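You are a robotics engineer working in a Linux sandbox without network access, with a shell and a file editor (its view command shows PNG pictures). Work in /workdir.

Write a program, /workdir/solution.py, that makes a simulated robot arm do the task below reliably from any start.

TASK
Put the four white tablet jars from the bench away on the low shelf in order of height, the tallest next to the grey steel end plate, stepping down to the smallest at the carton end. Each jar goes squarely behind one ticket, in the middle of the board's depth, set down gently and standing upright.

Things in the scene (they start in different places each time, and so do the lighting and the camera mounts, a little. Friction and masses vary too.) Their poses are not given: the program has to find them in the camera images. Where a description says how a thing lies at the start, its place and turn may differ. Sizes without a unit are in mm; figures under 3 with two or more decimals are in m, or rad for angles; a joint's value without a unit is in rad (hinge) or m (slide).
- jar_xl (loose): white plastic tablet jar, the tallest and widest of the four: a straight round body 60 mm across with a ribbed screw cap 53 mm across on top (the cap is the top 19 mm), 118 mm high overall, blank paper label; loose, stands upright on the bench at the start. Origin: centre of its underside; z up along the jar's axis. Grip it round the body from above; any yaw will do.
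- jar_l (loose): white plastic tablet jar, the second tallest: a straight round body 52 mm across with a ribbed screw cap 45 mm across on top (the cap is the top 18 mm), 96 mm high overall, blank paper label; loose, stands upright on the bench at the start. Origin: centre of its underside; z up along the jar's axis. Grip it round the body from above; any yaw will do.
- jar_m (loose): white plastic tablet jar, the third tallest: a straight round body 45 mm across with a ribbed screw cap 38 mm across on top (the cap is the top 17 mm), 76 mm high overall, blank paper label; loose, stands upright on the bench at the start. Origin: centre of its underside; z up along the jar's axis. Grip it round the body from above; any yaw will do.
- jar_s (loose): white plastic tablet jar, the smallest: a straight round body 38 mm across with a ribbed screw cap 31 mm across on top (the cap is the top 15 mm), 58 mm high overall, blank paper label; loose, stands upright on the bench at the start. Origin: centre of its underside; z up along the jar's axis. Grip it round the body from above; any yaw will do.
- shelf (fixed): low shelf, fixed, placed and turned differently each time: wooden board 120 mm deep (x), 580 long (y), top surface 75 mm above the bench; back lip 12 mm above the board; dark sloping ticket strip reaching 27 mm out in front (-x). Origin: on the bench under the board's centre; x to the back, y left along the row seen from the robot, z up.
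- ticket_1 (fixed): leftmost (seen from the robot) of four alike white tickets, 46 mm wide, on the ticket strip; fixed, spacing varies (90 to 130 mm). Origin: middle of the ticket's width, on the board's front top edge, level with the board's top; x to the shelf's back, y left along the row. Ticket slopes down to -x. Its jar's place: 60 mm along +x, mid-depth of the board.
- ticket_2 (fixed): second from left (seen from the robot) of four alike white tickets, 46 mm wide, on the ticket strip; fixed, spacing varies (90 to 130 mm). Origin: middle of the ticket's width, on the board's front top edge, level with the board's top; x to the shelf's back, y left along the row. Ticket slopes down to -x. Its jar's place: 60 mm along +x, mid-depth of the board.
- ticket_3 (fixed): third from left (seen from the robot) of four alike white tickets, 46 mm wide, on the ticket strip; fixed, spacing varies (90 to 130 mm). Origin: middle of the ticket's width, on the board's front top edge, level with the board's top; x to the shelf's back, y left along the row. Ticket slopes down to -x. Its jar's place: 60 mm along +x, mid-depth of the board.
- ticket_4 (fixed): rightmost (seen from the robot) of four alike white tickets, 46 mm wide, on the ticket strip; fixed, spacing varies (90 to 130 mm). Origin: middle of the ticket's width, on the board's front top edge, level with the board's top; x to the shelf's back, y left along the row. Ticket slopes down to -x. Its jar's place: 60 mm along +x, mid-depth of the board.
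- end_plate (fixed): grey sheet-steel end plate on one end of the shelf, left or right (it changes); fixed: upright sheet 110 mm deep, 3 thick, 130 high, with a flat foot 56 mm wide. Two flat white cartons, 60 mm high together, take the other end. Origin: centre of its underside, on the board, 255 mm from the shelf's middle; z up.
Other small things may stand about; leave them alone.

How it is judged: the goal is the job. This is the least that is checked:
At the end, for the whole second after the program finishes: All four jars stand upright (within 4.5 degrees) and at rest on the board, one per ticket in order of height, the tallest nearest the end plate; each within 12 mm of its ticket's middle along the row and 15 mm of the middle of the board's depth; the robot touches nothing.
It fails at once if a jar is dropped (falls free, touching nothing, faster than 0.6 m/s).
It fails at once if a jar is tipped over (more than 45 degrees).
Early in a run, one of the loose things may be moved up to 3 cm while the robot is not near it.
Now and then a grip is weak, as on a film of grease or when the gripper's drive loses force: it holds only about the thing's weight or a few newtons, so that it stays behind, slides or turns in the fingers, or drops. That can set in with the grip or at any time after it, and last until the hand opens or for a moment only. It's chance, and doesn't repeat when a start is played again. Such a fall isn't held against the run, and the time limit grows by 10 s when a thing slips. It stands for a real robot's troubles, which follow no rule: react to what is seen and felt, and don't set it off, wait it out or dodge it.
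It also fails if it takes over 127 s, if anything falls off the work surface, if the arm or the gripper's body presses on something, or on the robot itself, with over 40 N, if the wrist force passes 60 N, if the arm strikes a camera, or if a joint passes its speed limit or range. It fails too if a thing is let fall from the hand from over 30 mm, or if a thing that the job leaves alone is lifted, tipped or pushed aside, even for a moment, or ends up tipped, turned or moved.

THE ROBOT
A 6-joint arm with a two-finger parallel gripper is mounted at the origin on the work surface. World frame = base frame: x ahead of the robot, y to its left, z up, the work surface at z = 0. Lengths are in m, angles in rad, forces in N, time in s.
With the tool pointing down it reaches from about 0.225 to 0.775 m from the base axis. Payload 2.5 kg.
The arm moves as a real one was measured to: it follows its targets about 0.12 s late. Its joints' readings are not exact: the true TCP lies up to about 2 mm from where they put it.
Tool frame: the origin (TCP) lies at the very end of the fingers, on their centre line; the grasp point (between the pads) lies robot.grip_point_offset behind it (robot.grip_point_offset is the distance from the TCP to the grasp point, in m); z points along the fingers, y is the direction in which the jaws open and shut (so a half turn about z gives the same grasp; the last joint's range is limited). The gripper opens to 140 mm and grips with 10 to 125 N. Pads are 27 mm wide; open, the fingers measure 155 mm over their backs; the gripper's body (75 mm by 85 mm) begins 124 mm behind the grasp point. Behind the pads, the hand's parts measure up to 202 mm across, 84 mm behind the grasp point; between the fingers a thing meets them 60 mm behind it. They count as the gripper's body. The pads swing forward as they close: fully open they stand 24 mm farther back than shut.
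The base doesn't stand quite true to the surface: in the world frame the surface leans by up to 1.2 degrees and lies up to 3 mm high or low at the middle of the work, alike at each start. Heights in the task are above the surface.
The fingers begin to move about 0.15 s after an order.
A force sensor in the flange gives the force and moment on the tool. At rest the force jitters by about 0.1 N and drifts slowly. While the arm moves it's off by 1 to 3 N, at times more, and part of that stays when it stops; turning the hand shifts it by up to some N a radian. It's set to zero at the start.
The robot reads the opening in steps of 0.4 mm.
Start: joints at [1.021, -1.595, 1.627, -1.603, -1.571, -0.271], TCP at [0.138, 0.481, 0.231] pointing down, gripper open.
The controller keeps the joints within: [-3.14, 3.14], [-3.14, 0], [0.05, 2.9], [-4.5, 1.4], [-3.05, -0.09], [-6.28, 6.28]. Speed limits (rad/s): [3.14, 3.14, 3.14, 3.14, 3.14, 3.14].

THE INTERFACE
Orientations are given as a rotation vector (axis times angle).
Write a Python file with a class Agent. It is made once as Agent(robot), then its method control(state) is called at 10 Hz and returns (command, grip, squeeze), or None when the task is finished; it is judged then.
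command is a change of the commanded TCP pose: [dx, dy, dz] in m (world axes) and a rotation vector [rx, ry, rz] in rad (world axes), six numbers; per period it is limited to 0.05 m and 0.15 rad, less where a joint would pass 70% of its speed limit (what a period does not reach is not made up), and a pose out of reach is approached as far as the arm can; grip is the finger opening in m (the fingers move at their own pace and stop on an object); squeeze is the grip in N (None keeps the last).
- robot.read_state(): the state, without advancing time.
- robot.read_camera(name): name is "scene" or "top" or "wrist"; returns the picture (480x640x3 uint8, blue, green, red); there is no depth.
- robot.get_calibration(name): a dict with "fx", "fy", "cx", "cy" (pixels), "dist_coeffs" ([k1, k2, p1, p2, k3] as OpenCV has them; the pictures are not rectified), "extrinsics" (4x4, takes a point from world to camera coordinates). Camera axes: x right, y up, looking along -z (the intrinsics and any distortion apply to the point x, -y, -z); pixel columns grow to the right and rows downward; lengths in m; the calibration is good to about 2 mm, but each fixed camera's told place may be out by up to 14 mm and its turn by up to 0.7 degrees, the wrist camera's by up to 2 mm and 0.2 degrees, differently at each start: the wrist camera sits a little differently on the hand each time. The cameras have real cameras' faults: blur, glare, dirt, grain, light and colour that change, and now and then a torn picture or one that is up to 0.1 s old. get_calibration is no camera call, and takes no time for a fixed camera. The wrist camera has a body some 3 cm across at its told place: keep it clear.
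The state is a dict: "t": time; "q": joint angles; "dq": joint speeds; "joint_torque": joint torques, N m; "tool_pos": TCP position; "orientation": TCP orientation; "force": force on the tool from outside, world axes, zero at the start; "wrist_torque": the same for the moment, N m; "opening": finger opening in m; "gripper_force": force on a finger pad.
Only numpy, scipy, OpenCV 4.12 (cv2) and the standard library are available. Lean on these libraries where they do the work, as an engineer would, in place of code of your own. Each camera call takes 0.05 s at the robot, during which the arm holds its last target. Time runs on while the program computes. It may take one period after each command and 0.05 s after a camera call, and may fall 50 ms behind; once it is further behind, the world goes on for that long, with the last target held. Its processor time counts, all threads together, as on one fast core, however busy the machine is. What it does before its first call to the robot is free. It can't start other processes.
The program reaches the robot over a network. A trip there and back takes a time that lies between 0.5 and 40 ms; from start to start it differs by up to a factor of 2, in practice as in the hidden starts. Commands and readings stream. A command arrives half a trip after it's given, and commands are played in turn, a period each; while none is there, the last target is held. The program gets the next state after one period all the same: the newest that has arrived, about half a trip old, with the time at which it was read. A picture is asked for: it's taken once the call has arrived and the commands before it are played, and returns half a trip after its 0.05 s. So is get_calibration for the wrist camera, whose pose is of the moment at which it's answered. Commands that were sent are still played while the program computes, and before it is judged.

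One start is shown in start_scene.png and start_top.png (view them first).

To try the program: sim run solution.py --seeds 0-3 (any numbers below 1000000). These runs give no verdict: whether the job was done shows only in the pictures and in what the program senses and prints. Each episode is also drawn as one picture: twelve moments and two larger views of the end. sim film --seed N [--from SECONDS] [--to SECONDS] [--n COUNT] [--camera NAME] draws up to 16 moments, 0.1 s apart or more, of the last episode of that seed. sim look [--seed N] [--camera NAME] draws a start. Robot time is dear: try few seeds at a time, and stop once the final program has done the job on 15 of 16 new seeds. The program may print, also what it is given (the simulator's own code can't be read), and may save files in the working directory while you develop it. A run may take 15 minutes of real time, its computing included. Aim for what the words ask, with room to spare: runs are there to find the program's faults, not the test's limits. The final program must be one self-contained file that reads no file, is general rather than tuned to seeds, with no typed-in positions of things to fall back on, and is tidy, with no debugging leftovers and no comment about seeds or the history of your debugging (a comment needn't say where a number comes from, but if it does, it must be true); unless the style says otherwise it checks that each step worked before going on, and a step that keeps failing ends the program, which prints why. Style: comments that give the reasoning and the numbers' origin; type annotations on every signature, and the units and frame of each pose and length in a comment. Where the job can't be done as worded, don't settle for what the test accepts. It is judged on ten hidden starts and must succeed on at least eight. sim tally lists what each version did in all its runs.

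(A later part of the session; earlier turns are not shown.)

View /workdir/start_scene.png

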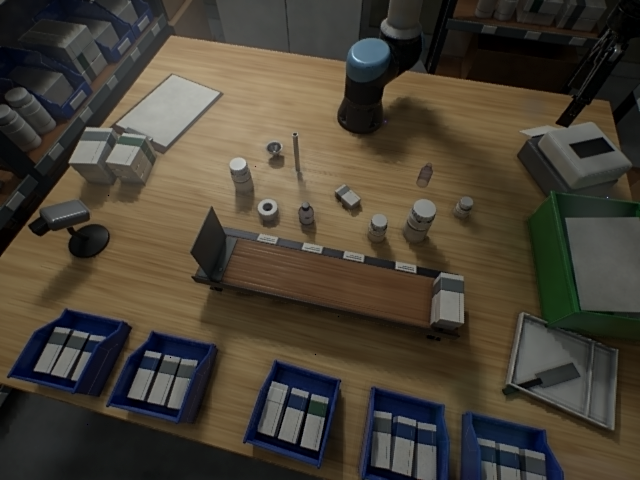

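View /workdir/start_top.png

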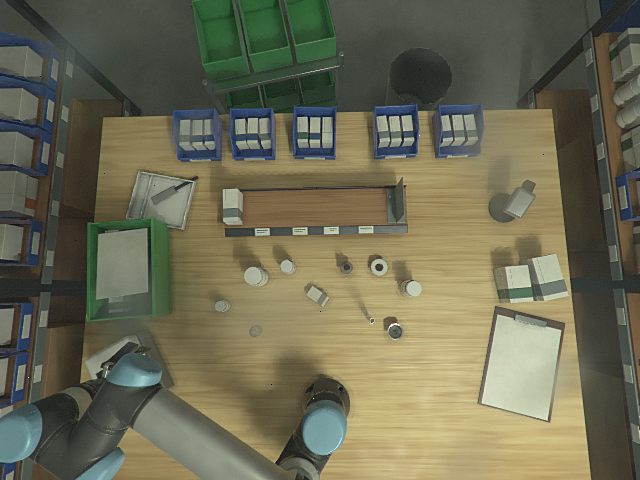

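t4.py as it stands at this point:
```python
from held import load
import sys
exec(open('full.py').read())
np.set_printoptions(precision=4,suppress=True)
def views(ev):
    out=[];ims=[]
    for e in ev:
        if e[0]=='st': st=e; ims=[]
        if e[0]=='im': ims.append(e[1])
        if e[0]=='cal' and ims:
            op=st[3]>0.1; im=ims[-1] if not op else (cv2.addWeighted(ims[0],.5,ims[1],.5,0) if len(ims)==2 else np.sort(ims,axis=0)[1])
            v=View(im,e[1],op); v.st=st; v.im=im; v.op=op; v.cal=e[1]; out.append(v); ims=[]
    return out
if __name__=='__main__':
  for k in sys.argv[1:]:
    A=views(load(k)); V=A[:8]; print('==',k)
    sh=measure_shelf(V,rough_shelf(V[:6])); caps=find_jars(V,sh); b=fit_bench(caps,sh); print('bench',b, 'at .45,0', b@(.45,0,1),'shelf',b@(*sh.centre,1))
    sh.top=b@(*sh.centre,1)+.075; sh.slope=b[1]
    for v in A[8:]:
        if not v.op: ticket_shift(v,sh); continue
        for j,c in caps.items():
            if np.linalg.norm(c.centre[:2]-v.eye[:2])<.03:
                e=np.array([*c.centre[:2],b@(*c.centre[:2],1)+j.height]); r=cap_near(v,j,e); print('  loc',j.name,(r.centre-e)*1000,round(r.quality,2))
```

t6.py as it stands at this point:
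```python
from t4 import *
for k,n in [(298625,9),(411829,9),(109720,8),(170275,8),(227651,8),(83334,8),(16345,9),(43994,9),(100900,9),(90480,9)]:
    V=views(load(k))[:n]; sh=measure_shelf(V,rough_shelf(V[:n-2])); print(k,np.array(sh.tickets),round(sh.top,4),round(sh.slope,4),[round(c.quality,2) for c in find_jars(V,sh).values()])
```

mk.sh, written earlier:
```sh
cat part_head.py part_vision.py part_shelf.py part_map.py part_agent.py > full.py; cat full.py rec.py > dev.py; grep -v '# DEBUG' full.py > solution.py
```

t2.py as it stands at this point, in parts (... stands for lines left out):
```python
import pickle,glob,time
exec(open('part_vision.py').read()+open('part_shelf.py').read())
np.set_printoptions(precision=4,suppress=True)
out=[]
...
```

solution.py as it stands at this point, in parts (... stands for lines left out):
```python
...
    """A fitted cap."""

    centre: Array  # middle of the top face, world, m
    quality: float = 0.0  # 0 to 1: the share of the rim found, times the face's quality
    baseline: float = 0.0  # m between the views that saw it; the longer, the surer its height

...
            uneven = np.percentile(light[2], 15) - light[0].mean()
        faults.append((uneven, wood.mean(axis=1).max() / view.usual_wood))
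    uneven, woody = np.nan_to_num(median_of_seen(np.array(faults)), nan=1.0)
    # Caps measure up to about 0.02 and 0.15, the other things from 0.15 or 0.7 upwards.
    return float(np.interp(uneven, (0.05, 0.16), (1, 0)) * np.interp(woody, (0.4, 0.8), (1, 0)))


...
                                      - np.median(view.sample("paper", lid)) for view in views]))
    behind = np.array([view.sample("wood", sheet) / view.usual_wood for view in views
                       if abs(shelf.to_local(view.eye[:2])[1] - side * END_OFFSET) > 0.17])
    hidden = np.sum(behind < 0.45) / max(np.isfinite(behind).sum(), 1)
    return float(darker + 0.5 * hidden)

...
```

```bash
cd /workdir; python3 - <<'E'
s=open('part_vision.py').read()
s=s.replace('''    # Caps measure up to about 0.02 and 0.15, the other things from 0.15 or 0.7 upwards.
    return float(np.interp(uneven, (0.05, 0.16), (1, 0)) * np.interp(woody, (0.4, 0.8), (1, 0)))''','''    # Caps are uneven by about 0.02, tape and metal by 0.15 or more. Wood comes to about 1,
    # and a cap to 0, or some way towards wood in yellow light.
    return float(np.interp(uneven, (0.05, 0.16), (1, 0)) * np.interp(woody, (0.55, 0.85), (1, 0)))''')
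s=s.replace("0 to 1: the share of the rim found, times the face's quality","0 to 1: how well the rim shows, times the face's quality")
open('part_vision.py','w').write(s)
s=open('part_shelf.py').read(); s=s.replace("behind < 0.45","behind < 0.6"); open('part_shelf.py','w').write(s)
E
sh mk.sh; cat > t6.py <<'E'
from t4 import *
import glob,io,contextlib
for f in sorted(glob.glob('data/r_*.pkl')):
    k=int(f[7:-4]); n=8 if k in(109720,170275,227651,83334) else 9
    V=views(load(k))[:n]; b=io.StringIO()
    with contextlib.redirect_stdout(b): sh=measure_shelf(V,rough_shelf(V[:n-2])); c=find_jars(V,sh)
    e=[l.split() for l in b.getvalue().splitlines()[:2]]
    print(k,[round(float(x[2])+.5*float(x[3]),2) for x in e],[round(float(c[j].quality),2) for j in JARS],np.array([c[j].centre[2]-j.height-.0075*c[j].centre[1] for j in JARS])*1000)
E
python3 t6.py; sed -n 310,700p solution.py
```

```bash
cd /workdir; sed -n 700,1240p solution.py; awk 'length>100{print FILENAME": "FNR}' solution.py
```

```text
100900 [1.41, -0.06] [0.8, 0.7, 0.64, 0.52] [ 1.0082  1.186  -0.1264  0.4783]
109661 [1.32, 0.45] [0.94, 0.96, 0.93, 0.97] [0.5088 0.786  1.5084 0.3922]
109720 [0.11, 0.64] [0.59, 0.53, 0.58, 0.47] [-0.6272  1.109   0.0991  0.3869]
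16345 [-0.05, 1.43] [0.64, 0.83, 0.89, 0.66] [-1.7452 -1.6165 -3.0844 -2.2018]
170275 [0.13, 1.37] [0.57, 0.89, 0.81, 0.96] [-0.0433  0.8398  0.4621  0.7659]
197436 [1.3, -0.02] [0.88, 0.85, 0.77, 0.4] [ 0.6809  0.4966  0.2141 -5.4119]
227651 [1.12, 0.28] [0.96, 0.98, 0.69, 0.94] [-0.8194  0.2801  0.0111 -0.983 ]
29743 [-0.02, 1.51] [0.74, 0.64, 0.68, 0.65] [1.7469 2.8378 0.9842 0.8231]
298625 [1.45, 0.09] [0.92, 0.75, 0.85, 0.81] [1.1174 1.2601 2.5362 0.9769]
299454 [0.04, 1.19] [0.75, 0.87, 0.74, 0.63] [-1.2813 -0.6027 -1.4294 -1.2167]
411829 [0.1, 1.69] [0.98, 0.93, 0.99, 0.92] [-0.0188 -0.0876 -0.5416 -1.2401]
43994 [1.61, 0.12] [0.9, 0.92, 1.0, 0.96] [-1.1185 -1.0402 -1.1112 -1.3841]
69277 [0.47, 1.46] [0.93, 0.94, 0.88, 0.85] [1.3384 0.6822 0.8168 0.7929]
75610 [0.2, 1.56] [0.86, 0.83, 0.92, 0.93] [-0.7398 -1.0911 -0.7812 -1.1143]
83201 [0.03, 1.23] [0.89, 0.97, 0.93, 0.78] [0.54   0.6377 0.1466 0.4271]
83334 [1.32, -0.0] [0.94, 0.94, 0.88, 0.76] [0.5297 8.3238 0.478  0.1533]
90480 [0.51, 1.18] [0.9, 0.81, 0.99, 0.86] [ 0.8075 -0.0836  0.0105  0.0768]
92951 [1.25, 0.01] [0.91, 0.78, 0.76, 0.73] [1.8799 1.4907 1.6292 0.3366]
    spread = np.ptp(np.percentile(edges.eyes[fitting], (15, 85), axis=0), axis=0)
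    return Cap(centre, face * fitting.sum() / max(edges.tried, len(RING)), np.linalg.norm(spread))


def cap_candidates(views: list[View], jar: Jar, grid: Grid, z: float, count: int) -> list[Array]:
    """The likeliest centres (world, m) of the cap on the level z (m): places round which
    the brightness falls outwards at the cap's radius, in all views at once."""
    slope = np.zeros((2, *grid.shape), np.float32)
    seen = np.zeros(grid.shape, np.float32)
    for view in views:
        gradient = np.array(np.gradient(view.plan("light", grid, z))) / grid.cell
        strength = np.hypot(*gradient)
        # Only the direction counts once a step is clear, so dark things gain nothing.
        slope += np.nan_to_num(gradient / (strength + 20.0))
        seen += np.isfinite(strength)
    slope /= np.maximum(seen, min(2, len(views)))

    half = int(jar.cap / 2 / grid.cell) + 4
    offsets = (np.indices((2 * half + 1,) * 2) - half) * grid.cell
    distance = np.hypot(*offsets) + 1e-9
    inward = -offsets / distance * np.exp(-0.5 * ((distance - jar.cap / 2) / 0.0015) ** 2)
    score = sum(cv2.filter2D(s, -1, k, borderType=cv2.BORDER_CONSTANT)
                for s, k in zip(slope, inward))
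    peaks = np.argwhere((score == cv2.dilate(score, np.ones((9, 9)))) & (score > 0))
    peaks = peaks[np.argsort(-score[tuple(peaks.T)])[:count]]
    return list(at_height(grid.xy(peaks), z))


# --------------------------------------------------------------------------------------
# Finding the shelf, its tickets and the end plate
# --------------------------------------------------------------------------------------
@dataclass
class Shelf:
    """The shelf. Its frame: x to the back, y left along the row, origin mid-board."""

    centre: Array  # world x, y, m
    yaw: float  # rad, of the shelf's x about world z
    top: float = BOARD_HEIGHT  # world z of the board's top at its middle, m
    slope: float = 0.0  # rise of the board per m along the row (the bench leans)
    tickets: tuple[float, ...] = ()  # shelf y of the tickets, nearest the plate first, m
    plate_side: int = 0  # +1: the plate is at the left end, -1: at the right

    def to_world(self, local: Array, above: float = 0.0) -> Array:
        """World points (..., 3) `above` the board at shelf x, y (..., 2); all in m."""
        local = np.asarray(local)
        return at_height(self.centre + local @ planar(self.yaw).T,
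                         self.top + self.slope * local[..., 1] + above)

    def to_local(self, xy: Array) -> Array:
        """Shelf x, y of world x, y (..., 2); m."""
        return (xy - self.centre) @ planar(self.yaw)

    def covers(self, xy: Array, margin: float = 0.0) -> Array:
        """Whether world x, y (..., 2; m) lie over board or strip, grown by `margin` m."""
        x, y = np.moveaxis(self.to_local(xy), -1, 0)
        return ((x > -BOARD_HALF_DEPTH - STRIP_REACH - margin) & (x < BOARD_HALF_DEPTH + margin)
                & (np.abs(y) < BOARD_HALF_LENGTH + margin))


def row(x: float, ys: Array) -> Array:
    """Shelf-frame points (n, 2) at depth x and the places ys along the row; m."""
    return np.column_stack([np.full(len(ys), x), ys])


def rough_shelf(views: list[View]) -> Shelf:
    """Match the shelf's pattern of wood and not-wood, to about 4 mm and 1 degree."""
    grid = Grid(BENCH.corner, 0.004, (BENCH.shape[0] // 2 + 15, BENCH.shape[1] // 2))
    wood = median_of_seen(np.array([view.plan("wood", grid, BOARD_HEIGHT) for view in views]))
    wood = np.nan_to_num(wood - np.nanmedian(wood))
    patch = Grid((-0.22, -0.34), grid.cell, (111, 171)).points()  # centred on the shelf
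    best_score, best = -np.inf, Shelf(np.zeros(2), 0.0)
    for yaw in np.radians(np.arange(-25.0, 25.1, 1.0)):
        x, y = np.moveaxis(patch @ planar(yaw), -1, 0)
        front, y = x + BOARD_HALF_DEPTH, np.abs(y)
        along, deep = y < BOARD_HALF_LENGTH, np.abs(x) < BOARD_HALF_DEPTH - 0.008
        strip = along & (front < 0) & (front > -STRIP_REACH)
        ends = deep & (np.abs(y - END_OFFSET) < 0.025)
        board = deep & (y < END_OFFSET - 0.035)
        bench = (y < BOARD_HALF_LENGTH + 0.03) & (np.abs(front + 0.02) < 0.025) & (front < 0)
        plain, wooden = strip | ends, board | (bench & ~strip)
        pattern = (wooden / wooden.sum() - plain / plain.sum()).astype(np.float32)
        score = cv2.filter2D(wood, -1, pattern, borderType=cv2.BORDER_CONSTANT)
        if score.max() > best_score:
            best_score = score.max()
            best = Shelf(grid.xy(np.unravel_index(score.argmax(), score.shape)), float(yaw))
    return best


def fit_front_edge(views: list[View], shelf: Shelf) -> None:
    """Set the shelf's turn and its place in depth from the board's front top edge."""
    for reach in (0.012, 0.005):
        probes = shelf.to_world(row(-BOARD_HALF_DEPTH, np.linspace(-0.21, 0.21, 60)))
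        outwards = np.tile(-planar(shelf.yaw)[:, 0], (len(probes), 1))
        edges = find_edges(views, "wood", probes, outwards, reach)
        if len(edges.probe) < len(probes):
            raise StepFailed("the board's front edge is not to be seen")
        x, y = shelf.to_local(edges.on_level(probes[edges.probe, 2])).T
        shift, lean = robust_fit(lambda p: x + BOARD_HALF_DEPTH - p[0] - p[1] * y, np.zeros(2)).x
        shelf.centre = shelf.centre + shift * planar(shelf.yaw)[:, 0]
        shelf.yaw -= lean


def strip_points(shelf: Shelf, ys: Array) -> Array:
    """World points (3, n, 3) on the sloping strip, three across it at each shelf y; m."""
    return np.array([shelf.to_world(row(-BOARD_HALF_DEPTH - f * STRIP_REACH, ys), -f * STRIP_DROP)
                     for f in (0.25, 0.5, 0.75)])


def well_spaced(ys: Array, slack: float) -> bool:
    """Whether rising shelf y (m) are spaced as tickets are, give or take `slack` m."""
    spacing = np.diff(ys)
    return spacing.min() > TICKET_SPACING[0] - slack and spacing.max() < TICKET_SPACING[1] + slack


def rough_tickets(views: list[View], shelf: Shelf) -> Array:
    """Shelf y (m) of the four stretches of the strip that are lighter than both sides."""
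    step = 0.001
    ys = np.arange(-0.27, 0.27, step)
    profiles = np.array([view.sample("paper", strip_points(shelf, ys)).mean(axis=0)
                         for view in views])
    inside = ndimage.convolve1d(profiles, np.full(36, 1 / 36))
    beside = ndimage.convolve1d(profiles, np.full(12, 1 / 12))
    gap = round((TICKET_WIDTH / 2 + 0.011) / step)
    sides = np.maximum(np.roll(beside, gap, axis=1), np.roll(beside, -gap, axis=1))
    # Glare can whiten the strip, but not from every viewpoint: so each view may speak for
    # a ticket, up to a limit, and none against.
    contrast = np.nansum(np.clip(inside - sides, 0.0, 0.5), axis=0)
    peaks, _ = signal.find_peaks(contrast, height=0.15, distance=0.02 / step)
    rows = [list(four) for four in combinations(peaks, 4) if well_spaced(ys[list(four)], 0.012)]
    if not rows:
        raise StepFailed("no row of four tickets found")
    return ys[max(rows, key=lambda four: contrast[four].sum())]


def ticket_edges(views: list[View], shelf: Shelf, ys: Array,
                 reach: float) -> tuple[Edges, Array, Array, Array]:
    """The side edges, within `reach` m, of tickets expected at shelf y `ys` (m). With each
    come its ticket's index, its side (+1 left, -1 right) and its expected world z (m)."""
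    ticket, side = np.repeat(np.arange(len(ys)), 2), np.tile([-1.0, 1.0], len(ys))
    probes = strip_points(shelf, ys[ticket] + side * TICKET_WIDTH / 2).reshape(-1, 3)
    ticket, side = np.tile(ticket, 3), np.tile(side, 3)
    edges = find_edges(views, "paper", probes, side[:, None] * planar(shelf.yaw)[:, 1], reach)
    return edges, ticket[edges.probe], side[edges.probe], probes[edges.probe, 2]


def fit_tickets(views: list[View], shelf: Shelf, ys: Array) -> Array:
    """Shelf y (m) of the tickets' middles, from their side edges. The edges' parallax
    also gives the board's height and slope, which are set in `shelf`."""
    for reach in (0.009, 0.004):
        edges, ticket, side, z = ticket_edges(views, shelf, ys, reach)
        if len(set(ticket)) < 4:
            raise StepFailed("a ticket's edges are not to be seen")

        def misses(p: Array) -> Array:
            seen_y = shelf.to_local(edges.on_level(z + p[4] + p[5] * ys[ticket]))[:, 1]
            half_width = TICKET_WIDTH / 2 + p[6]  # blur makes light things look wider
            return seen_y - ys[ticket] - p[ticket] - side * half_width

        change = robust_fit(misses, np.zeros(7)).x
        ys = ys + change[:4]
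        shelf.top += change[4]
        shelf.slope += change[5]
    return ys


def ticket_shift(view: View, shelf: Shelf) -> float:
    """How far left (m) of their surveyed places the tickets appear in this view; 0 if no
    ticket is seen whole, as the fingers may hide them."""
    ys = np.array(shelf.tickets)
    edges, ticket, side, z = ticket_edges([view], shelf, ys, 0.009)
    offsets = shelf.to_local(edges.on_level(z))[:, 1] - ys[ticket] - side * TICKET_WIDTH / 2
    shifts = []
    for index in set(ticket):
        right, left = (offsets[(ticket == index) & (side == s)] for s in (-1, 1))
        # Both edges must be straight, and as far apart as a ticket is wide, plus blur.
        if (len(right) == len(left) == 3 and max(np.ptp(right), np.ptp(left)) < 0.0015
                and -0.001 < left.mean() - right.mean() < 0.007):
            shifts.append((left.mean() + right.mean()) / 2)
    return float(np.median(shifts)) if shifts else 0.0


def plate_evidence(views: list[View], shelf: Shelf, side: int, ticket_y: float) -> float:
    """Higher the more one end (+1 left, -1 right) looks like the plate; 0 for cartons.

    Two signs are added up, as very bright light weakens the first and things in the
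    background the second: steel is darker than the nearest ticket (at shelf y
    `ticket_y`, m), and seen aslant the plate hides wood that shows above the cartons.
    """
    xs = np.linspace(-0.04, 0.04, 9)
    line = np.column_stack([xs, np.full(9, side * END_OFFSET)])
    lid = np.concatenate([shelf.to_world(line + (0.0, dy), CARTON_HEIGHT)
                          for dy in (-0.012, 0.0, 0.012)])
    sheet = np.concatenate([shelf.to_world(line, PLATE_HEIGHT - dz) for dz in (0.008, 0.014)])
    ticket = strip_points(shelf, ticket_y + np.linspace(-0.018, 0.018, 7))

    darker = median_of_seen(np.array([np.percentile(view.sample("paper", ticket), 75)
                                      - np.median(view.sample("paper", lid)) for view in views]))
    behind = np.array([view.sample("wood", sheet) / view.usual_wood for view in views
                       if abs(shelf.to_local(view.eye[:2])[1] - side * END_OFFSET) > 0.17])
    hidden = np.sum(behind < 0.6) / max(np.isfinite(behind).sum(), 1)
    return float(darker + 0.5 * hidden)


def measure_shelf(views: list[View], shelf: Shelf) -> Shelf:
    """Refine a rough shelf, and check it against its description."""
    fit_front_edge(views, shelf)
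    ys = fit_tickets(views, shelf, rough_tickets(views, shelf))
    fit_front_edge(views, shelf)  # again, now that the board's height is known
    if not well_spaced(ys, 0.005):
        raise StepFailed(f"the tickets seem to be spaced {np.diff(ys).round(3)} m")
    left, right = plate_evidence(views, shelf, 1, ys[-1]), plate_evidence(views, shelf, -1, ys[0])
    if not abs(left - right) > 0.1:
        raise StepFailed("can't tell the end plate from the cartons")
    shelf.plate_side = 1 if left > right else -1
    shelf.tickets = tuple(ys[::-shelf.plate_side])
    return shelf


def cap_near(view: View, jar: Jar, expected: Array) -> Array | None:
    """The cap's centre in a view from above, if the jar stands within 45 mm of where it is
    expected; both in the world frame, m."""
    grid = Grid((expected[0] - 0.075, expected[1] - 0.075), 0.0015, (101, 101))
    guesses = [guess for guess in cap_candidates([view], jar, grid, expected[2], 4)
               if np.linalg.norm(guess - expected) < 0.045]
    cap = max((fit_cap([view], jar, guess) for guess in [expected, *guesses]),
              key=lambda cap: cap.quality)
    # In recorded pictures caps scored 0.59 to 0.77, other things up to 0.49. A poor score
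    # is let pass where the cap was expected, unless the jar looks more like lying there.
    if cap.quality > 0.54:
        return cap.centre
    if cap.quality > 0.35 and np.linalg.norm(cap.centre - expected) < 0.012:
        axis = expected - (0.0, 0.0, jar.height - jar.body / 2)
        if fit_lying(view, jar, axis).quality < 0.65:  # standing jars scored up to 0.58
            return cap.centre
    return None


def find_jars(views: list[View], shelf: Shelf) -> dict[Jar, Cap]:
    """The caps of the jars that stand on the bench."""
    found: list[tuple[Jar, Cap]] = []
    for jar in JARS:
        guesses = [guess for guess in cap_candidates(views, jar, BENCH, jar.height, 30)
                   if not shelf.covers(guess[:2], 0.005)]
        found += [(jar, fit_cap(views, jar, guess)) for guess in guesses[:4]]
    # In recorded pictures caps scored 0.47 (overexposed) to 1.
    # The bench is within 13 mm of z = 0 all over (3 mm, and 1.2 degrees over 0.45 m). A
    # jar taken for another comes out some 20 mm off, and its rim fits worse too.
    found = [(jar, cap) for jar, cap in found
             if cap.quality > 0.3 and abs(cap.centre[2] - jar.height) < 0.013]
    caps: dict[Jar, Cap] = {}
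    for jar, cap in sorted(found, key=lambda f: 20.0 * abs(f[1].centre[2] - f[0].height)
                           - f[1].quality):
        if jar not in caps and all(np.linalg.norm((cap.centre - c.centre)[:2]) > 0.03
                                   for c in caps.values()):
            caps[jar] = cap
    if len(caps) < len(JARS):
        raise StepFailed(" and ".join(j.name for j in JARS if j not in caps) + " not found")
    return caps


def fit_bench(caps: dict[Jar, Cap], shelf: Shelf) -> Array:
    """The bench's plane, world z = plane @ (x, y, 1) in m, from the heights of the caps
    and the tickets. That is surer than each one's own height."""
    feet = np.array([cap.centre - (0.0, 0.0, jar.height) for jar, cap in caps.items()]
                    + [shelf.to_world((-BOARD_HALF_DEPTH, y), -BOARD_HEIGHT)
                       for y in shelf.tickets])
    weights = np.array([min(cap.baseline / 0.2, 1.0) for cap in caps.values()] + [0.5] * 4)

    def misses(plane: Array) -> Array:
        off = weights * (at_height(feet[:, :2], 1.0) @ plane - feet[:, 2])
        return np.append(off, 0.15 * plane[0])  # the points span little in x: lean to level

    return optimize.least_squares(misses, np.zeros(3), loss="soft_l1", f_scale=0.001).x


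def rim_scores(view: View, jar: Jar, centres: Array) -> Array:
    """How well the rim of a held jar's cap shows round each of `centres` (n, 3; hand
    frame, m); 0 to 1. The arcs beside the fingers are left out."""
    return circle_contrast(view, centres, jar.cap / 2, RING[np.abs(RING[:, 0]) > 0.45]).mean(axis=1)


def cap_as_gripped(view: View, jar: Jar, expected: Array) -> Array:
    """The cap's centre of a jar just gripped, on a level with `expected`; hand frame, m."""
    near = np.mgrid[-0.006:0.0061:0.0005, -0.003:0.0031:0.001].reshape(2, -1).T
    centres = expected + at_height(near, 0.0)
    return centres[rim_scores(view, jar, centres).argmax()]


def slide_in_hand(view: View, jar: Jar, gripped: Array) -> float:
    """How far (m) the jar has slid since its cap's centre was at `gripped` (hand frame, m).

    Slides and turns in the fingers are both tried. The camera looks past the cap aslant,
    so they look much alike, and a turn is reported as the slide that it resembles: the
    safer reading. 0 unless the rim fits clearly better than where it was.
    """
    slides, turns = np.arange(0.0, 0.06, 0.001), np.arange(-0.015, 0.0151, 0.0005)
    moves = np.concatenate([np.outer(slides, (0, 0, -1)), np.outer(turns, (1, 0, 0))])
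    run, _, rise = view.eye - gripped
    amounts = np.concatenate([slides, np.abs(turns) * rise / run])
    scores = rim_scores(view, jar, gripped + moves)
    if scores.max() < scores[amounts < 0.0035].max() + 0.12:
        return 0.0
    return float(amounts[scores.argmax()])


@dataclass
class Lying:
    """A jar on its side."""

    centre: Array  # middle of its axis, world, m
    heading: float  # rad about world z, of its axis from underside to cap
    quality: float  # 0 to 1: the share of its outline that was found


def fit_lying(view: View, jar: Jar, guess: Array) -> Lying:
    """Fit a jar on its side to a view from above, its middle near `guess` (world, m)."""
    grid = Grid((guess[0] - 0.11, guess[1] - 0.11), 0.002, (111, 111))
    thing = np.nan_to_num(view.plan("thing", grid, guess[2]))
    patch = Grid((-0.08, -0.08), grid.cell, (81, 81)).points()
    near = np.linalg.norm(grid.points() - guess[:2], axis=-1) < 0.035
    matches = []
    for heading in np.radians(np.arange(0.0, 180.0, 6.0)):
        beyond = (np.abs(patch @ planar(heading)) - (jar.height / 2, jar.body / 2)).max(axis=-1)
        inside, border = beyond < 0.0, (beyond > 0.002) & (beyond < 0.010)
        pattern = (inside / inside.sum() - border / border.sum()).astype(np.float32)
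        score = np.where(near, cv2.filter2D(thing, -1, pattern), -1.0)
        matches.append((score.max(), heading, *np.unravel_index(score.argmax(), score.shape)))
    _, heading, *cell = max(matches)
    centre = np.array([*grid.xy(cell), guess[2]])
    both_ways = [fit_outline(view, jar, centre, way) for way in (heading, heading - np.pi)]
    return max(both_ways, key=lambda lying: lying.quality)


def fit_outline(view: View, jar: Jar, centre: Array, heading: float) -> Lying:
    """Refine a lying jar's middle (world, m) and heading (rad) from its outline. With the
    cap at the wrong end, the outline misses by 3.5 mm at both ends and scores less."""
    end, body, cap = jar.height / 2, jar.body / 2, jar.cap / 2
    # Probes in the jar's frame (x along it, z up; m), each followed by its outward normal.
    # The ends show as their upper rims.
    stations = ([(x, body) for x in np.linspace(0.004 - end, 0.012 - end, 4)]
                + [(x, body) for x in np.linspace(0.016 - end, end - jar.cap_height - 0.01, 6)]
                + [(x, cap) for x in np.linspace(end - 0.011, end - 0.003, 4)])
    outline = np.array([(x, s * r, 0.0, 0.0, s) for x, r in stations for s in (-1.0, 1.0)]
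                       + [(s * end, r * np.sin(a), r * np.cos(a), s, 0.0)
                          for s, r in ((-1.0, body), (1.0, cap)) for a in np.linspace(-0.6, 0.6, 4)])
    for reach in (0.007, 0.005):
        probes = centre + at_height(outline[:, :2] @ planar(heading).T, outline[:, 2])
        edges = find_edges([view], "wood", probes, -outline[:, 3:] @ planar(heading).T, reach)
        if len(edges.probe) < len(outline) // 2:
            return Lying(centre, heading, 0.0)
        seen, model = edges.on_level(probes[edges.probe, 2]), outline[edges.probe]

        def misses(p: Array) -> Array:
            local = (seen - centre[:2] - p[:2]) @ planar(heading + p[2] / end)
            return np.sum((local - model[:, :2]) * model[:, 3:], axis=1) - p[3]  # p[3]: blur

        fit = robust_fit(misses, np.zeros(4))
        centre, heading = centre + (*fit.x[:2], 0.0), heading + fit.x[2] / end
    size_fits = abs(fit.x[3]) < 0.003
    return Lying(centre, heading, size_fits * np.sum(np.abs(fit.fun) < 0.0015) / len(outline))


def silhouettes(view: View, caps: dict[Jar, Array]) -> Array:
    """Mask of the pixels taken up by standing jars (cap centres: world, m), amply."""
    mask = np.zeros(view.light.shape, np.uint8)
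    for jar, cap in caps.items():
        rims = np.concatenate([cap + at_height((jar.body / 2 + 0.007) * RING, z)
                               for z in (0.0, -jar.height)])
        cv2.fillConvexPoly(mask, cv2.convexHull(view.pixels(rims).astype(np.int32)), 1)
    return mask > 0


def new_things(before: View, caps_before: dict[Jar, Array], now: View,
               caps_now: dict[Jar, Array]) -> list[Array]:
    """Middles (pixels) of the largest things that two views from one pose differ in,
    apart from the jars known to stand there (cap centres: world, m)."""
    old = ((before.thing > 0.5) & ~silhouettes(before, caps_before)).astype(np.uint8)
    new = (now.thing > 0.5) & (cv2.dilate(old, np.ones((5, 5))) == 0) & ~silhouettes(now, caps_now)
    # 15 px is half the width of the smallest jar as seen from the survey's height.
    new = cv2.morphologyEx(new.astype(np.uint8), cv2.MORPH_OPEN, np.ones((15, 15)))
    _, _, stats, middles = cv2.connectedComponentsWithStats(new)
    return list(middles[1:][np.argsort(-stats[1:, cv2.CC_STAT_AREA])[:2]])


# --------------------------------------------------------------------------------------
# What is in the way. Obstacles are points (n, 3): world x, y and the z of the top there.
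# --------------------------------------------------------------------------------------
def clutter_heights(views: list[View]) -> Array:
    """Obstacles from carving: a place is free if wood is seen through it. One view in
    four may be wrong, since white sides take on the wood's colour when seen aslant."""
    grid = Grid(BENCH.corner, 0.003, (BENCH.shape[0] * 2 // 3, BENCH.shape[1] * 2 // 3))
```

```text
    grid = Grid(BENCH.corner, 0.003, (BENCH.shape[0] * 2 // 3, BENCH.shape[1] * 2 // 3))
    layer = 0.012  # m
    standing = np.ones(grid.shape, bool)
    top = np.zeros(grid.shape)
    for z in np.arange(layer, 0.17, layer):
        plans = np.array([view.plan("thing", grid, z) for view in views])
        standing &= (plans > 0.5).sum(axis=0) >= np.maximum(3 * (plans <= 0.5).sum(axis=0), 1)
        top[standing] = z + layer
    return at_height(grid.points(), top)[top > 0]


def still_there(clutter: Array, view: View) -> Array:
    """The obstacles but those that a new view, from nearly straight above, shows to be
    bare wood from foot to top: traces of glare, or of a jar that was moved."""
    bare = np.linalg.norm(clutter[:, :2] - view.eye[:2], axis=1) < 0.09
    for share in (0.1, 0.5, 0.9):
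        bare &= view.sample("thing", clutter * (1.0, 1.0, share)) < 0.01
    return clutter[~bare]


def outlines_near(view: View, jar: Jar, cap: Array, shelf: Shelf) -> Array:
    """What stands round a jar (cap centre: world, m) in a view from straight above it.
    One view gives no heights, so all is put at the height that concerns the pads only."""
    grid = Grid((cap[0] - 0.09, cap[1] - 0.09), 0.002, (91, 91))
    ground = cap[2] - jar.height
    xy = grid.points()[view.plan("thing", grid, ground) > 0.5]
    # The jar's shoulder is nearer to the camera than the ground, so it hides more of it.
    own = jar.body / 2 * (view.eye[2] - ground) / (view.eye[2] - cap[2]) + 0.005
    other = (np.linalg.norm(xy - cap[:2], axis=1) > own) & ~shelf.covers(xy, 0.01)
    return at_height(xy[other], cap[2] - grip_depth(jar) + 0.02)


def shelf_obstacles(shelf: Shelf) -> Array:
    """Strip, board, lip, cartons and plate as obstacles."""
    local = np.mgrid[-BOARD_HALF_DEPTH - STRIP_REACH:BOARD_HALF_DEPTH + 0.005:0.004,
                     -BOARD_HALF_LENGTH:BOARD_HALF_LENGTH + 0.002:0.004].reshape(2, -1).T
    x, y = local[:, 0], local[:, 1] * shelf.plate_side
    on_board = x > -BOARD_HALF_DEPTH
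    points = shelf.to_world(local)
    points[:, 2] += np.select([on_board & (np.abs(y - END_OFFSET) < 0.006),
                               on_board & (np.abs(y + END_OFFSET) < 0.03),
                               x > BOARD_HALF_DEPTH - 0.002],
                              [PLATE_HEIGHT, CARTON_HEIGHT, LIP_HEIGHT])
    return points


def jar_obstacles(jar: Jar, cap: Array) -> Array:
    """A standing jar, its cap's centre at `cap` (world, m), as obstacles."""
    return cap + at_height(jar.body / 2 * RING, 0.0)


def lying_obstacles(jar: Jar, lying: Lying) -> Array:
    """A jar on its side as obstacles."""
    local = np.mgrid[-0.5:0.5:21j, -0.5:0.5:11j].reshape(2, -1).T * (jar.height, jar.body)
    return lying.centre + at_height(local @ planar(lying.heading).T, jar.body / 2)


def hand_parts(opening: float) -> tuple[tuple[float, float, float], ...]:
    """The hand, open by `opening` (m), as boxes: how far behind the TCP each begins, and
    its half sizes along tool x and y (m). From the task: 27 mm pads, 7.5 mm thick; links
    31 mm outside the pads; the body. The rest is read off pictures and rounded up."""
    return ((0.0, 0.0135, opening / 2 + 0.009),
            (0.045, 0.016, opening / 2 + 0.022),
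            (0.060, 0.020, max(opening / 2 + 0.034, 0.066)),
            (0.130, 0.045, 0.066))


def hand_clearance(obstacles: Array, tcp: Array, yaw: float, opening: float) -> float:
    """The least level distance (m) from the obstacles to a hand that comes straight down
    to `tcp` (world, m), turned to `yaw` (rad) and open by `opening` (m)."""
    local = np.abs((obstacles[:, :2] - tcp[:2]) @ planar(yaw))
    least = np.inf
    for rise, half_x, half_y in hand_parts(opening):
        outside = local[obstacles[:, 2] > tcp[2] + rise - 0.005] - (half_x, half_y)
        # Negative inside the part, so that the least bad of bad choices can be told.
        distance = np.hypot(*np.maximum(outside, 0.0).T) + np.minimum(outside.max(axis=1), 0.0)
        least = min(least, distance.min(initial=np.inf))
    return float(least)


def room_to_lean(obstacles: Array, tcp: Array, heading: float, opening: float) -> bool:
    """Whether a hand open by `opening` (m), leaning 45 degrees towards `heading` (rad),
    can come straight down to `tcp` (world, m)."""
    along, across = ((obstacles[:, :2] - tcp[:2]) @ planar(heading)).T
    for rise, half_x, half_y in hand_parts(opening):
        # The part's underside rises at 45 degrees either way from its lowest corner.
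        underside = tcp[2] + np.abs(along - (rise + half_x) * 0.707) + (rise - half_x) * 0.707
        if np.any((along > (rise - half_x) * 0.707 - 0.005) & (np.abs(across) < half_y + 0.004)
                  & (obstacles[:, 2] > underside - 0.003)):
            return False
    return True


def highest_near(obstacles: Array, start: Array, end: Array, radius: float) -> float:
    """World z (m) of the highest obstacle within `radius` m of a level, straight path
    from `start` to `end` (world, m)."""
    offsets, path = obstacles[:, :2] - start[:2], end[:2] - start[:2]
    share = np.clip(offsets @ path / (path @ path + 1e-12), 0.0, 1.0)
    near = np.linalg.norm(offsets - share[:, None] * path, axis=1) < radius
    return float(obstacles[near, 2].max(initial=0.0))


# --------------------------------------------------------------------------------------
# Moving the arm. Each step is a generator that yields one command per control period.
# A pose is [x, y, z, yaw, pitch]: the TCP in the world frame (m), the turn of tool x about
# world z, and the lean about the jaws' axis (rad). At 0, 0 the tool points down with the
# camera ahead of it and the jaws along world y.
# --------------------------------------------------------------------------------------
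Command = tuple[Array, float, float]
Step = Generator[Command, None, Any]

PERIOD = 0.1  # s
FULLY_OPEN = 0.140  # m
# N. Many times a jar's weight (about 1 N at most), yet light enough that a jar which meets
# the board early slides in the pads before the wrist's force limit is near.
SQUEEZE = 16.0


def pose_at(point: Array, yaw: float, pitch: float = 0.0) -> Array:
    """The pose with the TCP at `point` (world, m); angles in rad."""
    return np.array([*point, yaw, pitch])


def attitude(pose: Array) -> Rotation:
    """The tool's orientation in the world at a pose."""
    return Rotation.from_euler("ZYX", [pose[3], pose[4], np.pi])


class Arm:
    """Smooth moves, moves by touch, the fingers and the wrist camera."""

    def __init__(self, robot: Any) -> None:
        self.robot = robot
        self.state = robot.read_state()
        tool = Rotation.from_rotvec(self.state["orientation"])
        self.pose = pose_at(self.state["tool_pos"], tool.as_euler("ZYX")[0])  # as commanded
        self.grip = FULLY_OPEN  # m, as commanded
        self.width = 0.0  # m, of the load: what is being gripped or was last
        # The hand frame moves with the tool, and is the world frame at pose 0. In it a
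        # held jar stays put, so it can be watched without waiting for the arm to rest.
        hand = np.eye(4)
        hand[:3, :3] = (tool * attitude(np.zeros(5)).inv()).as_matrix()
        hand[:3, 3] = self.state["tool_pos"]
        self.hand_camera = dict(robot.get_calibration("wrist"))
        self.hand_camera["extrinsics"] = self.hand_camera["extrinsics"] @ hand
        self.eye = np.linalg.inv(self.hand_camera["extrinsics"])[:3, 3]  # hand frame, m

    def command(self, pose: Array) -> Command:
        """The command that takes the arm's target to `pose` in one period."""
        turn = (attitude(pose) * attitude(self.pose).inv()).as_rotvec()
        change = np.concatenate([pose[:3] - self.pose[:3], turn])
        self.pose = np.array(pose)
        return change, self.grip, SQUEEZE

    def wait(self, periods: int) -> Step:
        """Hold the target."""
        for _ in range(periods):
            yield self.command(self.pose)

    def path(self, goal: Array, speed: float) -> Array:
        """Poses, one per period, along a straight line to `goal`, eased at both ends.

        The peaks are `speed` (m/s), 1.2 rad/s and 1.5 m/s^2; that keeps each joint under
        the 70 % of its limit at which the controller would cut a command short.
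        """
        change = goal - self.pose
        length, turn = np.linalg.norm(change[:3]), np.linalg.norm(change[3:])
        duration = max(1.5 * length / speed, 1.5 * turn / 1.2, np.sqrt(6 * length / 1.5), PERIOD)
        share = np.linspace(0.0, 1.0, int(np.ceil(duration / PERIOD)) + 1)[1:, None]
        return self.pose + change * share ** 2 * (3 - 2 * share)

    def move(self, goal: Array, speed: float = 0.4) -> Step:
        """Move in a straight line, without waiting for the arm to catch up."""
        for pose in self.path(goal, speed):
            yield self.command(pose)

    def move_to_height(self, z: float, speed: float = 0.3) -> Step:
        """Move straight up or down to the world height z (m)."""
        yield from self.move(np.array([*self.pose[:2], z, *self.pose[3:]]), speed)

    def settle(self, must_arrive: bool = True) -> Step:
        """Wait until the arm rests, and check that it is where it was sent. The controller
        doesn't make up for a command that it cut short, so that is done here."""
        goal = self.pose
        for _ in range(2):
            for _ in range(8):
                yield from self.wait(1)
                miss = np.linalg.norm(self.state["tool_pos"] - goal[:3])
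                if miss < 0.0006 and np.abs(self.state["dq"]).max() < 0.02:
                    break
            turn = attitude(goal) * Rotation.from_rotvec(self.state["orientation"]).inv()
            if miss < 0.002 and turn.magnitude() < 0.01:
                return
            if np.linalg.norm(self.state["force"]) > 20.0:
                raise StepFailed("the arm is pressing on something")
            gap = np.concatenate([goal[:3] - self.state["tool_pos"], turn.as_rotvec()])
            for _ in range(10):
                yield gap / 10, self.grip, SQUEEZE
        yield from self.wait(4)
        if must_arrive and np.linalg.norm(self.state["tool_pos"] - goal[:3]) > 0.003:
            raise StepFailed(f"the arm can't reach {goal.round(3)}")
        self.pose = np.array([*self.state["tool_pos"], *goal[3:]])

    def descend(self, z: float, speed: float) -> Step:
        """Go down to the world height z (m) at up to `speed` m/s, and come to rest. Returns
        False, having stopped, if the hand meets something or the grip changes on the way."""
        rest, pads = self.state["force"][2], self.state["gripper_force"]
        goal = np.array([*self.pose[:2], z, *self.pose[3:]])
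        for pose in [*self.path(goal, speed), goal, goal]:  # two periods for the arm's lag
            yield self.command(pose)
            # Moving alone throws the sensor off by up to 3 N; a steady grip varies by 1 N.
            if self.state["force"][2] - rest > 5.0 or abs(self.state["gripper_force"] - pads) > 2.0:
                goal[2] = self.state["tool_pos"][2] + 0.002
                yield self.command(goal)
                yield from self.wait(3)
                return False
        return True

    def touch_down(self, lowest: float, speed: float) -> Step:
        """Creep down at `speed` (m/s) until the load meets something, at most to the world
        height `lowest` (m); returns whether it did."""
        rest = self.state["force"][2]
        while self.pose[2] > lowest:
            yield self.command(self.pose - (0.0, 0.0, speed * PERIOD, 0.0, 0.0))
            if self.state["force"][2] - rest > 2.5:  # N; well above the drift at this speed
                yield self.command(np.array([*self.pose[:2], self.state["tool_pos"][2],
                                             *self.pose[3:]]))
                return True
        return False

    def set_fingers(self, opening: float) -> Step:
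        """Send the fingers to `opening` (m) and wait until they are there or have stopped."""
        self.grip = opening
        readings = []
        while len(readings) < 25 and abs(self.state["opening"] - opening) > 0.0015:
            yield from self.wait(1)
            readings.append(self.state["opening"])
            if len(readings) > 4 and np.ptp(readings[-3:]) < 0.0005:  # they start 0.15 s late
                break

    def close(self) -> Step:
        """Grip the load. The fingers are sent only 25 mm past its width, since they swing
        forward as they close and must not reach the ground if they miss."""
        yield from self.set_fingers(self.width - 0.025)

    def holds(self) -> bool:
        """Whether the load is in the fingers, if only by its cap, which is 7 mm narrower."""
        return -0.013 < self.state["opening"] - self.width < 0.004

    def grips_firmly(self) -> bool:
        """Whether the fingers press on the load's full width about as hard as they should."""
        return (abs(self.state["opening"] - self.width) < 0.004
                and self.state["gripper_force"] > 0.75 * SQUEEZE)

    def glance(self) -> View:
        """A picture of what is in the hand, with the hand frame in place of the world."""
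        return View(self.robot.read_camera("wrist"), self.hand_camera, False)

    def look_past_load(self) -> View:
        """A picture of the surroundings, with the arm at rest and the hand not open."""
        return View(self.robot.read_camera("wrist"), self.robot.get_calibration("wrist"), False)

    def look(self, pose: Array) -> Step:
        """Go to `pose` with the hand open and return the view from there."""
        self.grip = FULLY_OPEN
        yield from self.move(pose)
        yield from self.settle(must_arrive=False)  # the picture's true pose is read anyway
        yield from self.set_fingers(FULLY_OPEN)
        # A torn or stale picture differs from the next; a third then outvotes it.
        pictures = [self.robot.read_camera("wrist") for _ in range(2)]
        coarse = [cv2.resize(p, (40, 30), interpolation=cv2.INTER_AREA) for p in pictures]
        picture = cv2.addWeighted(pictures[0], 0.5, pictures[1], 0.5, 0.0)
        if cv2.absdiff(*coarse).max() > 20:
            picture = np.sort([*pictures, self.robot.read_camera("wrist")], axis=0)[1]
        return View(picture, self.robot.get_calibration("wrist"), True)

    def camera_over(self, xy: Array, z: float, yaw: float) -> Array:
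        """The pose at TCP height z with the camera above world x, y (m); yaw in rad."""
        return pose_at([*(xy - planar(yaw) @ self.eye[:2]), z], yaw)


# --------------------------------------------------------------------------------------
# The job
# --------------------------------------------------------------------------------------
SURVEY_HEIGHT = 0.32  # TCP, world z, m; a picture then spans 0.7 m of the bench
TRAVEL_HEIGHT = 0.235  # TCP, world z, m; 30 mm above the end plate, the tallest thing
# Camera places (world x, y; m) whose pictures overlap and together cover BENCH.
SURVEY = ((0.49, 0.38), (0.49, 0.20), (0.49, 0.0), (0.49, -0.20), (0.49, -0.38),
          (0.72, -0.24), (0.72, 0.24))
FINGER_GAP = 0.008  # m between pad and jar on the way down: twice the error to be expected
PLACE_TOLERANCE = (0.010, 0.008)  # m in depth and along the row: 2/3 of what is allowed
ATTEMPTS = 6  # per jar


def grip_depth(jar: Jar) -> float:
    """How far below the cap's top the TCP goes (m). Deep, so that much of the pads is on
    the body; but 13 mm short of where the cap meets the hand, and 12 mm off the ground."""
    return min(0.066, jar.height - 0.012)


@dataclass
class Raising:
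    """A plan for moving a fallen jar."""

    grasp: Array  # the pose to grip it in
    width: float  # m, between the pads
    over: Array  # the pose above the board to take it to
    hang: float  # m by which it then reaches below the TCP


class Agent:
    """Surveys the bench, puts the jars away tallest first, and checks the result."""

    def __init__(self, robot: Any) -> None:
        self.arm = Arm(robot)
        # What is known of the scene; the survey fills it in.
        self.shelf = Shelf(np.zeros(2), 0.0)
        self.bench = np.zeros(3)  # its plane: world z = bench @ (x, y, 1), m
        self.caps: dict[Jar, Array] = {}  # cap centres (world, m) of the jars that stand
        self.clutter = np.zeros((0, 3))  # obstacles other than shelf and jars
        self.fallen: dict[Jar, Lying] = {}  # jars left lying for later
        self.first_views: list[View] = []  # with first_caps, what a search compares with
        self.first_caps: dict[Jar, Array] = {}
        self.script = self.run()

    def control(self, state: dict[str, Any]) -> Command | None:
        """Advance the job by one period."""
        self.arm.state = state
        try:
            return next(self.script, None)
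        except StepFailed as failure:
            self.report(f"giving up: {failure}")
            return None

    def report(self, text: str) -> None:
        """Print a line of the log."""
        print(f"{self.arm.state['t']:5.1f} s  {text}")

    def run(self) -> Step:
        """The whole job."""
        yield from self.survey()
        to_do = list(JARS)
        for _ in range(3):
            blocked = []
            for jar in to_do:
                if not (yield from self.put_away(jar)):
                    blocked.append(jar)
            for jar in blocked:  # with the others gone, there may be room
                if not (yield from self.put_away(jar)):
                    raise StepFailed(f"there is no room for the hand at {jar.name}")
            to_do = yield from self.inspect()
            if not to_do:
                self.report("done")
                return
        raise StepFailed(f"{to_do[0].name} keeps ending up out of place")

    # ---- What is known about the scene ----

    def ground(self, xy: Array) -> float:
        """World z (m) of what a jar at world x, y (m) rests on: the board or the bench."""
        return float(self.bench @ (*xy, 1.0) + BOARD_HEIGHT * self.shelf.covers(xy, -0.015))

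    def standing_at(self, jar: Jar, xy: Array) -> Array:
        """The cap's centre (world, m) if the jar stands at world x, y (m)."""
        return np.array([*xy, self.ground(xy) + jar.height])

    def other_caps(self, jar: Jar) -> dict[Jar, Array]:
        """The cap centres (world, m) of all standing jars but this one."""
        return {other: cap for other, cap in self.caps.items() if other != jar}

    def obstacles(self, jar: Jar) -> Array:
        """All that is known to be in the way when this jar is handled."""
        return np.concatenate([self.clutter, shelf_obstacles(self.shelf)]
                              + [jar_obstacles(j, c) for j, c in self.other_caps(jar).items()]
                              + [lying_obstacles(j, lying) for j, lying in self.fallen.items()])

    def slot(self, jar: Jar, x: float = 0.0) -> Array:
        """World x, y (m) of the jar's place, or of the point at shelf depth x (m) in line."""
        return self.shelf.to_world((x, self.shelf.tickets[JARS.index(jar)]))[:2]

    def misplacement(self, jar: Jar) -> Array:
        """How far the jar stands from its place: shelf x and y, m."""
        return (self.caps[jar][:2] - self.slot(jar)) @ planar(self.shelf.yaw)

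    def in_place(self, jar: Jar) -> bool:
        """Whether the jar was last seen or put close enough to its place."""
        return jar in self.caps and bool(np.all(np.abs(self.misplacement(jar)) < PLACE_TOLERANCE))

    def shelf_yaw(self, near: float) -> float:
        """Of the two yaws with the jaws across the row, the nearer to `near` (rad). That
        way the fingers open away from the neighbours and the end plate."""
        return self.shelf.yaw + np.copysign(np.pi / 2, near - self.shelf.yaw)

    # ---- Looking ----

    def look_from_above(self, xy: Array) -> Step:
        """The view from the survey's height over world x, y (m)."""
        return (yield from self.arm.look(self.arm.camera_over(np.asarray(xy), SURVEY_HEIGHT, 0.0)))

    def survey(self) -> Step:
        """Find the shelf, the jars, the bench's plane and the clutter."""
        # Glare, or a jar moved between two views, can spoil a survey. Then another is made
        # from slightly different places.
        for places in (np.array(SURVEY), np.array(SURVEY[::-1]) * (0.95, 0.9)):
            views = []
            for xy in places:
                views.append((yield from self.look_from_above(xy)))
            shelf = rough_shelf(views)
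            # From these an end is seen aslant, yet is in the picture; and as they differ in
            # depth, the strip is unlikely to glare in both.
            for local in ((0.07, 0.06), (0.0, -0.06)):
                views.append((yield from self.look_from_above(shelf.to_world(local)[:2])))
            try:
                self.shelf = measure_shelf(views, shelf)
                caps = find_jars(views, self.shelf)
                break
            except StepFailed as failure:
                self.report(f"the survey failed: {failure}")
        else:
            raise StepFailed("two surveys failed")

        self.bench = fit_bench(caps, self.shelf)
        self.shelf.top = self.ground(self.shelf.centre)
        self.shelf.slope = float(self.bench[:2] @ planar(self.shelf.yaw)[:, 1])
        self.caps = {jar: self.standing_at(jar, cap.centre[:2]) for jar, cap in caps.items()}

        clutter = clutter_heights(views)
        known = self.shelf.covers(clutter[:, :2], 0.012)
        for jar, cap in self.caps.items():
            known |= np.linalg.norm(clutter[:, :2] - cap[:2], axis=1) < jar.body / 2 + 0.012
        self.clutter = clutter[~known]
        self.first_views, self.first_caps = views, dict(self.caps)
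        self.report("found the jars and the shelf, its end plate on the "
                    + ("left" if self.shelf.plate_side > 0 else "right"))

    def locate(self, jar: Jar) -> Step:
        """Measure a standing jar afresh, since it may have been moved; from straight above,
        where its height doesn't matter and all round it is in sight. Returns the view, or
        None if the jar isn't there."""
        arm = self.arm
        yaw = self.choose_grasp(jar, None)[0][3]
        misses = 0
        for _ in range(3):
            expected = self.caps[jar]
            view = yield from arm.look(arm.camera_over(expected[:2], TRAVEL_HEIGHT, yaw))
            cap = cap_near(view, jar, expected)
            if cap is not None:
                self.caps[jar] = cap
                self.clutter = still_there(self.clutter, view)
                if np.linalg.norm(cap - expected) < 0.012:
                    return view
            elif misses:
                break
            else:
                misses += 1
                yaw -= np.copysign(0.5, yaw)  # glare or dirt lies elsewhere in a turned view
        del self.caps[jar]
        return None

    def search(self, jar: Jar) -> Step:
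        """Find a lost jar: repeat the survey's views, nearest first, and look closely at
        whatever is new in them. Returns how it lies, or None if it stands."""
        arm, start = self.arm, self.arm.pose[:2]
        for before in sorted(self.first_views,
                             key=lambda v: np.linalg.norm(v.eye[:2] - (0.08, 0.0) - start)):
            now = yield from self.look_from_above(before.eye[:2])
            for pixel in new_things(before, self.first_caps, now, self.other_caps(jar)):
                xy = now.on_level(pixel, BOARD_HEIGHT + jar.body / 2)
                if not self.shelf.covers(xy, -0.015):
                    xy = now.on_level(pixel, jar.body / 2)
                view = yield from arm.look(arm.camera_over(xy, TRAVEL_HEIGHT, 0.0))
                cap = cap_near(view, jar, self.standing_at(jar, xy))
                if cap is not None:
                    self.report(f"{jar.name} found standing")
                    self.caps[jar] = self.standing_at(jar, cap[:2])
                    return None
                lying = fit_lying(view, jar, np.array([*xy, self.ground(xy) + jar.body / 2]))
                if lying.quality > 0.58:  # over the strip, the cap's outline doesn't show
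                    self.report(f"{jar.name} found lying")
                    return lying
        raise StepFailed(f"{jar.name} is nowhere to be found")

    def inspect(self) -> Step:
        """Measure the jars against their places; returns those that need more work. The
        camera is turned as in the survey, so its errors are the same as for the tickets."""
        wrong = []
        for pair in (JARS[2:], JARS[:2]):
            view = yield from self.look_from_above(np.mean([self.slot(j) for j in pair], axis=0))
            for jar in pair:
                cap = cap_near(view, jar, self.standing_at(jar, self.slot(jar)))
                if cap is None:
                    self.report(f"{jar.name} is not seen standing in its place")
                    wrong.append(jar)
                    continue
                self.caps[jar] = cap
                depth, along = self.misplacement(jar) * 1000
                self.report(f"{jar.name} stands {along:+.1f} mm along the row and "
                            f"{depth:+.1f} mm in depth from its place")
                if not self.in_place(jar):
                    wrong.append(jar)
        return wrong

    # ---- Handling ----

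    def choose_grasp(self, jar: Jar, view: View | None) -> tuple[Array, float]:
        """The pose to grip a standing jar in with the most room for the hand, and that room
        (m). A view from above the jar, if there is one, counts as much as the survey."""
        cap, opening = self.caps[jar], jar.body + 2 * FINGER_GAP
        known = self.obstacles(jar)
        known = known[(np.linalg.norm(known[:, :2] - cap[:2], axis=1) < 0.11)
                      & (known[:, 2] > cap[2] - grip_depth(jar) - 0.005)]
        maps = [known] if view is None else [known, outlines_near(view, jar, cap, self.shelf)]
        choices = []
        for yaw in self.shelf.yaw + np.radians(np.arange(-108.0, 109.0, 6.0)):
            turning = abs(yaw - self.arm.pose[3]) + abs(self.shelf_yaw(yaw) - yaw)
            # The pads are wide enough to take the jar 6 mm off their middle, if that helps.
            for offset in (0.0, -0.006, 0.006):
                tcp = cap + (*(offset * planar(yaw)[:, 0]), -grip_depth(jar))
                rooms = [hand_clearance(points, tcp, yaw, opening) for points in maps]
                # Room beyond 18 mm gains nothing; a radian of turning costs 1 mm of it.
                merit = np.minimum(rooms, 0.018).mean() - 0.001 * turning
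                if offset:
                    merit = min(merit, 0.008) - 0.002
                choices.append((merit, rooms[0], pose_at(tcp, yaw)))
        _, room, pose = max(choices, key=lambda choice: choice[0])
        return pose, room

    def put_away(self, jar: Jar) -> Step:
        """Bring one jar to its place, starting afresh after each mishap. Returns False if
        it has fallen where the hand can't get at it."""
        for _ in range(ATTEMPTS):
            if jar not in self.caps:
                self.fallen.pop(jar, None)
                lying = yield from self.search(jar)
                if lying is not None:
                    plan = self.plan_swing(jar, lying) or self.plan_relay(jar, lying)
                    if plan is None:
                        self.report(f"{jar.name} lies too close to other things to be gripped")
                        self.fallen[jar] = lying
                        return False
                    yield from self.raise_fallen(jar, plan)
solution.py: 654
```

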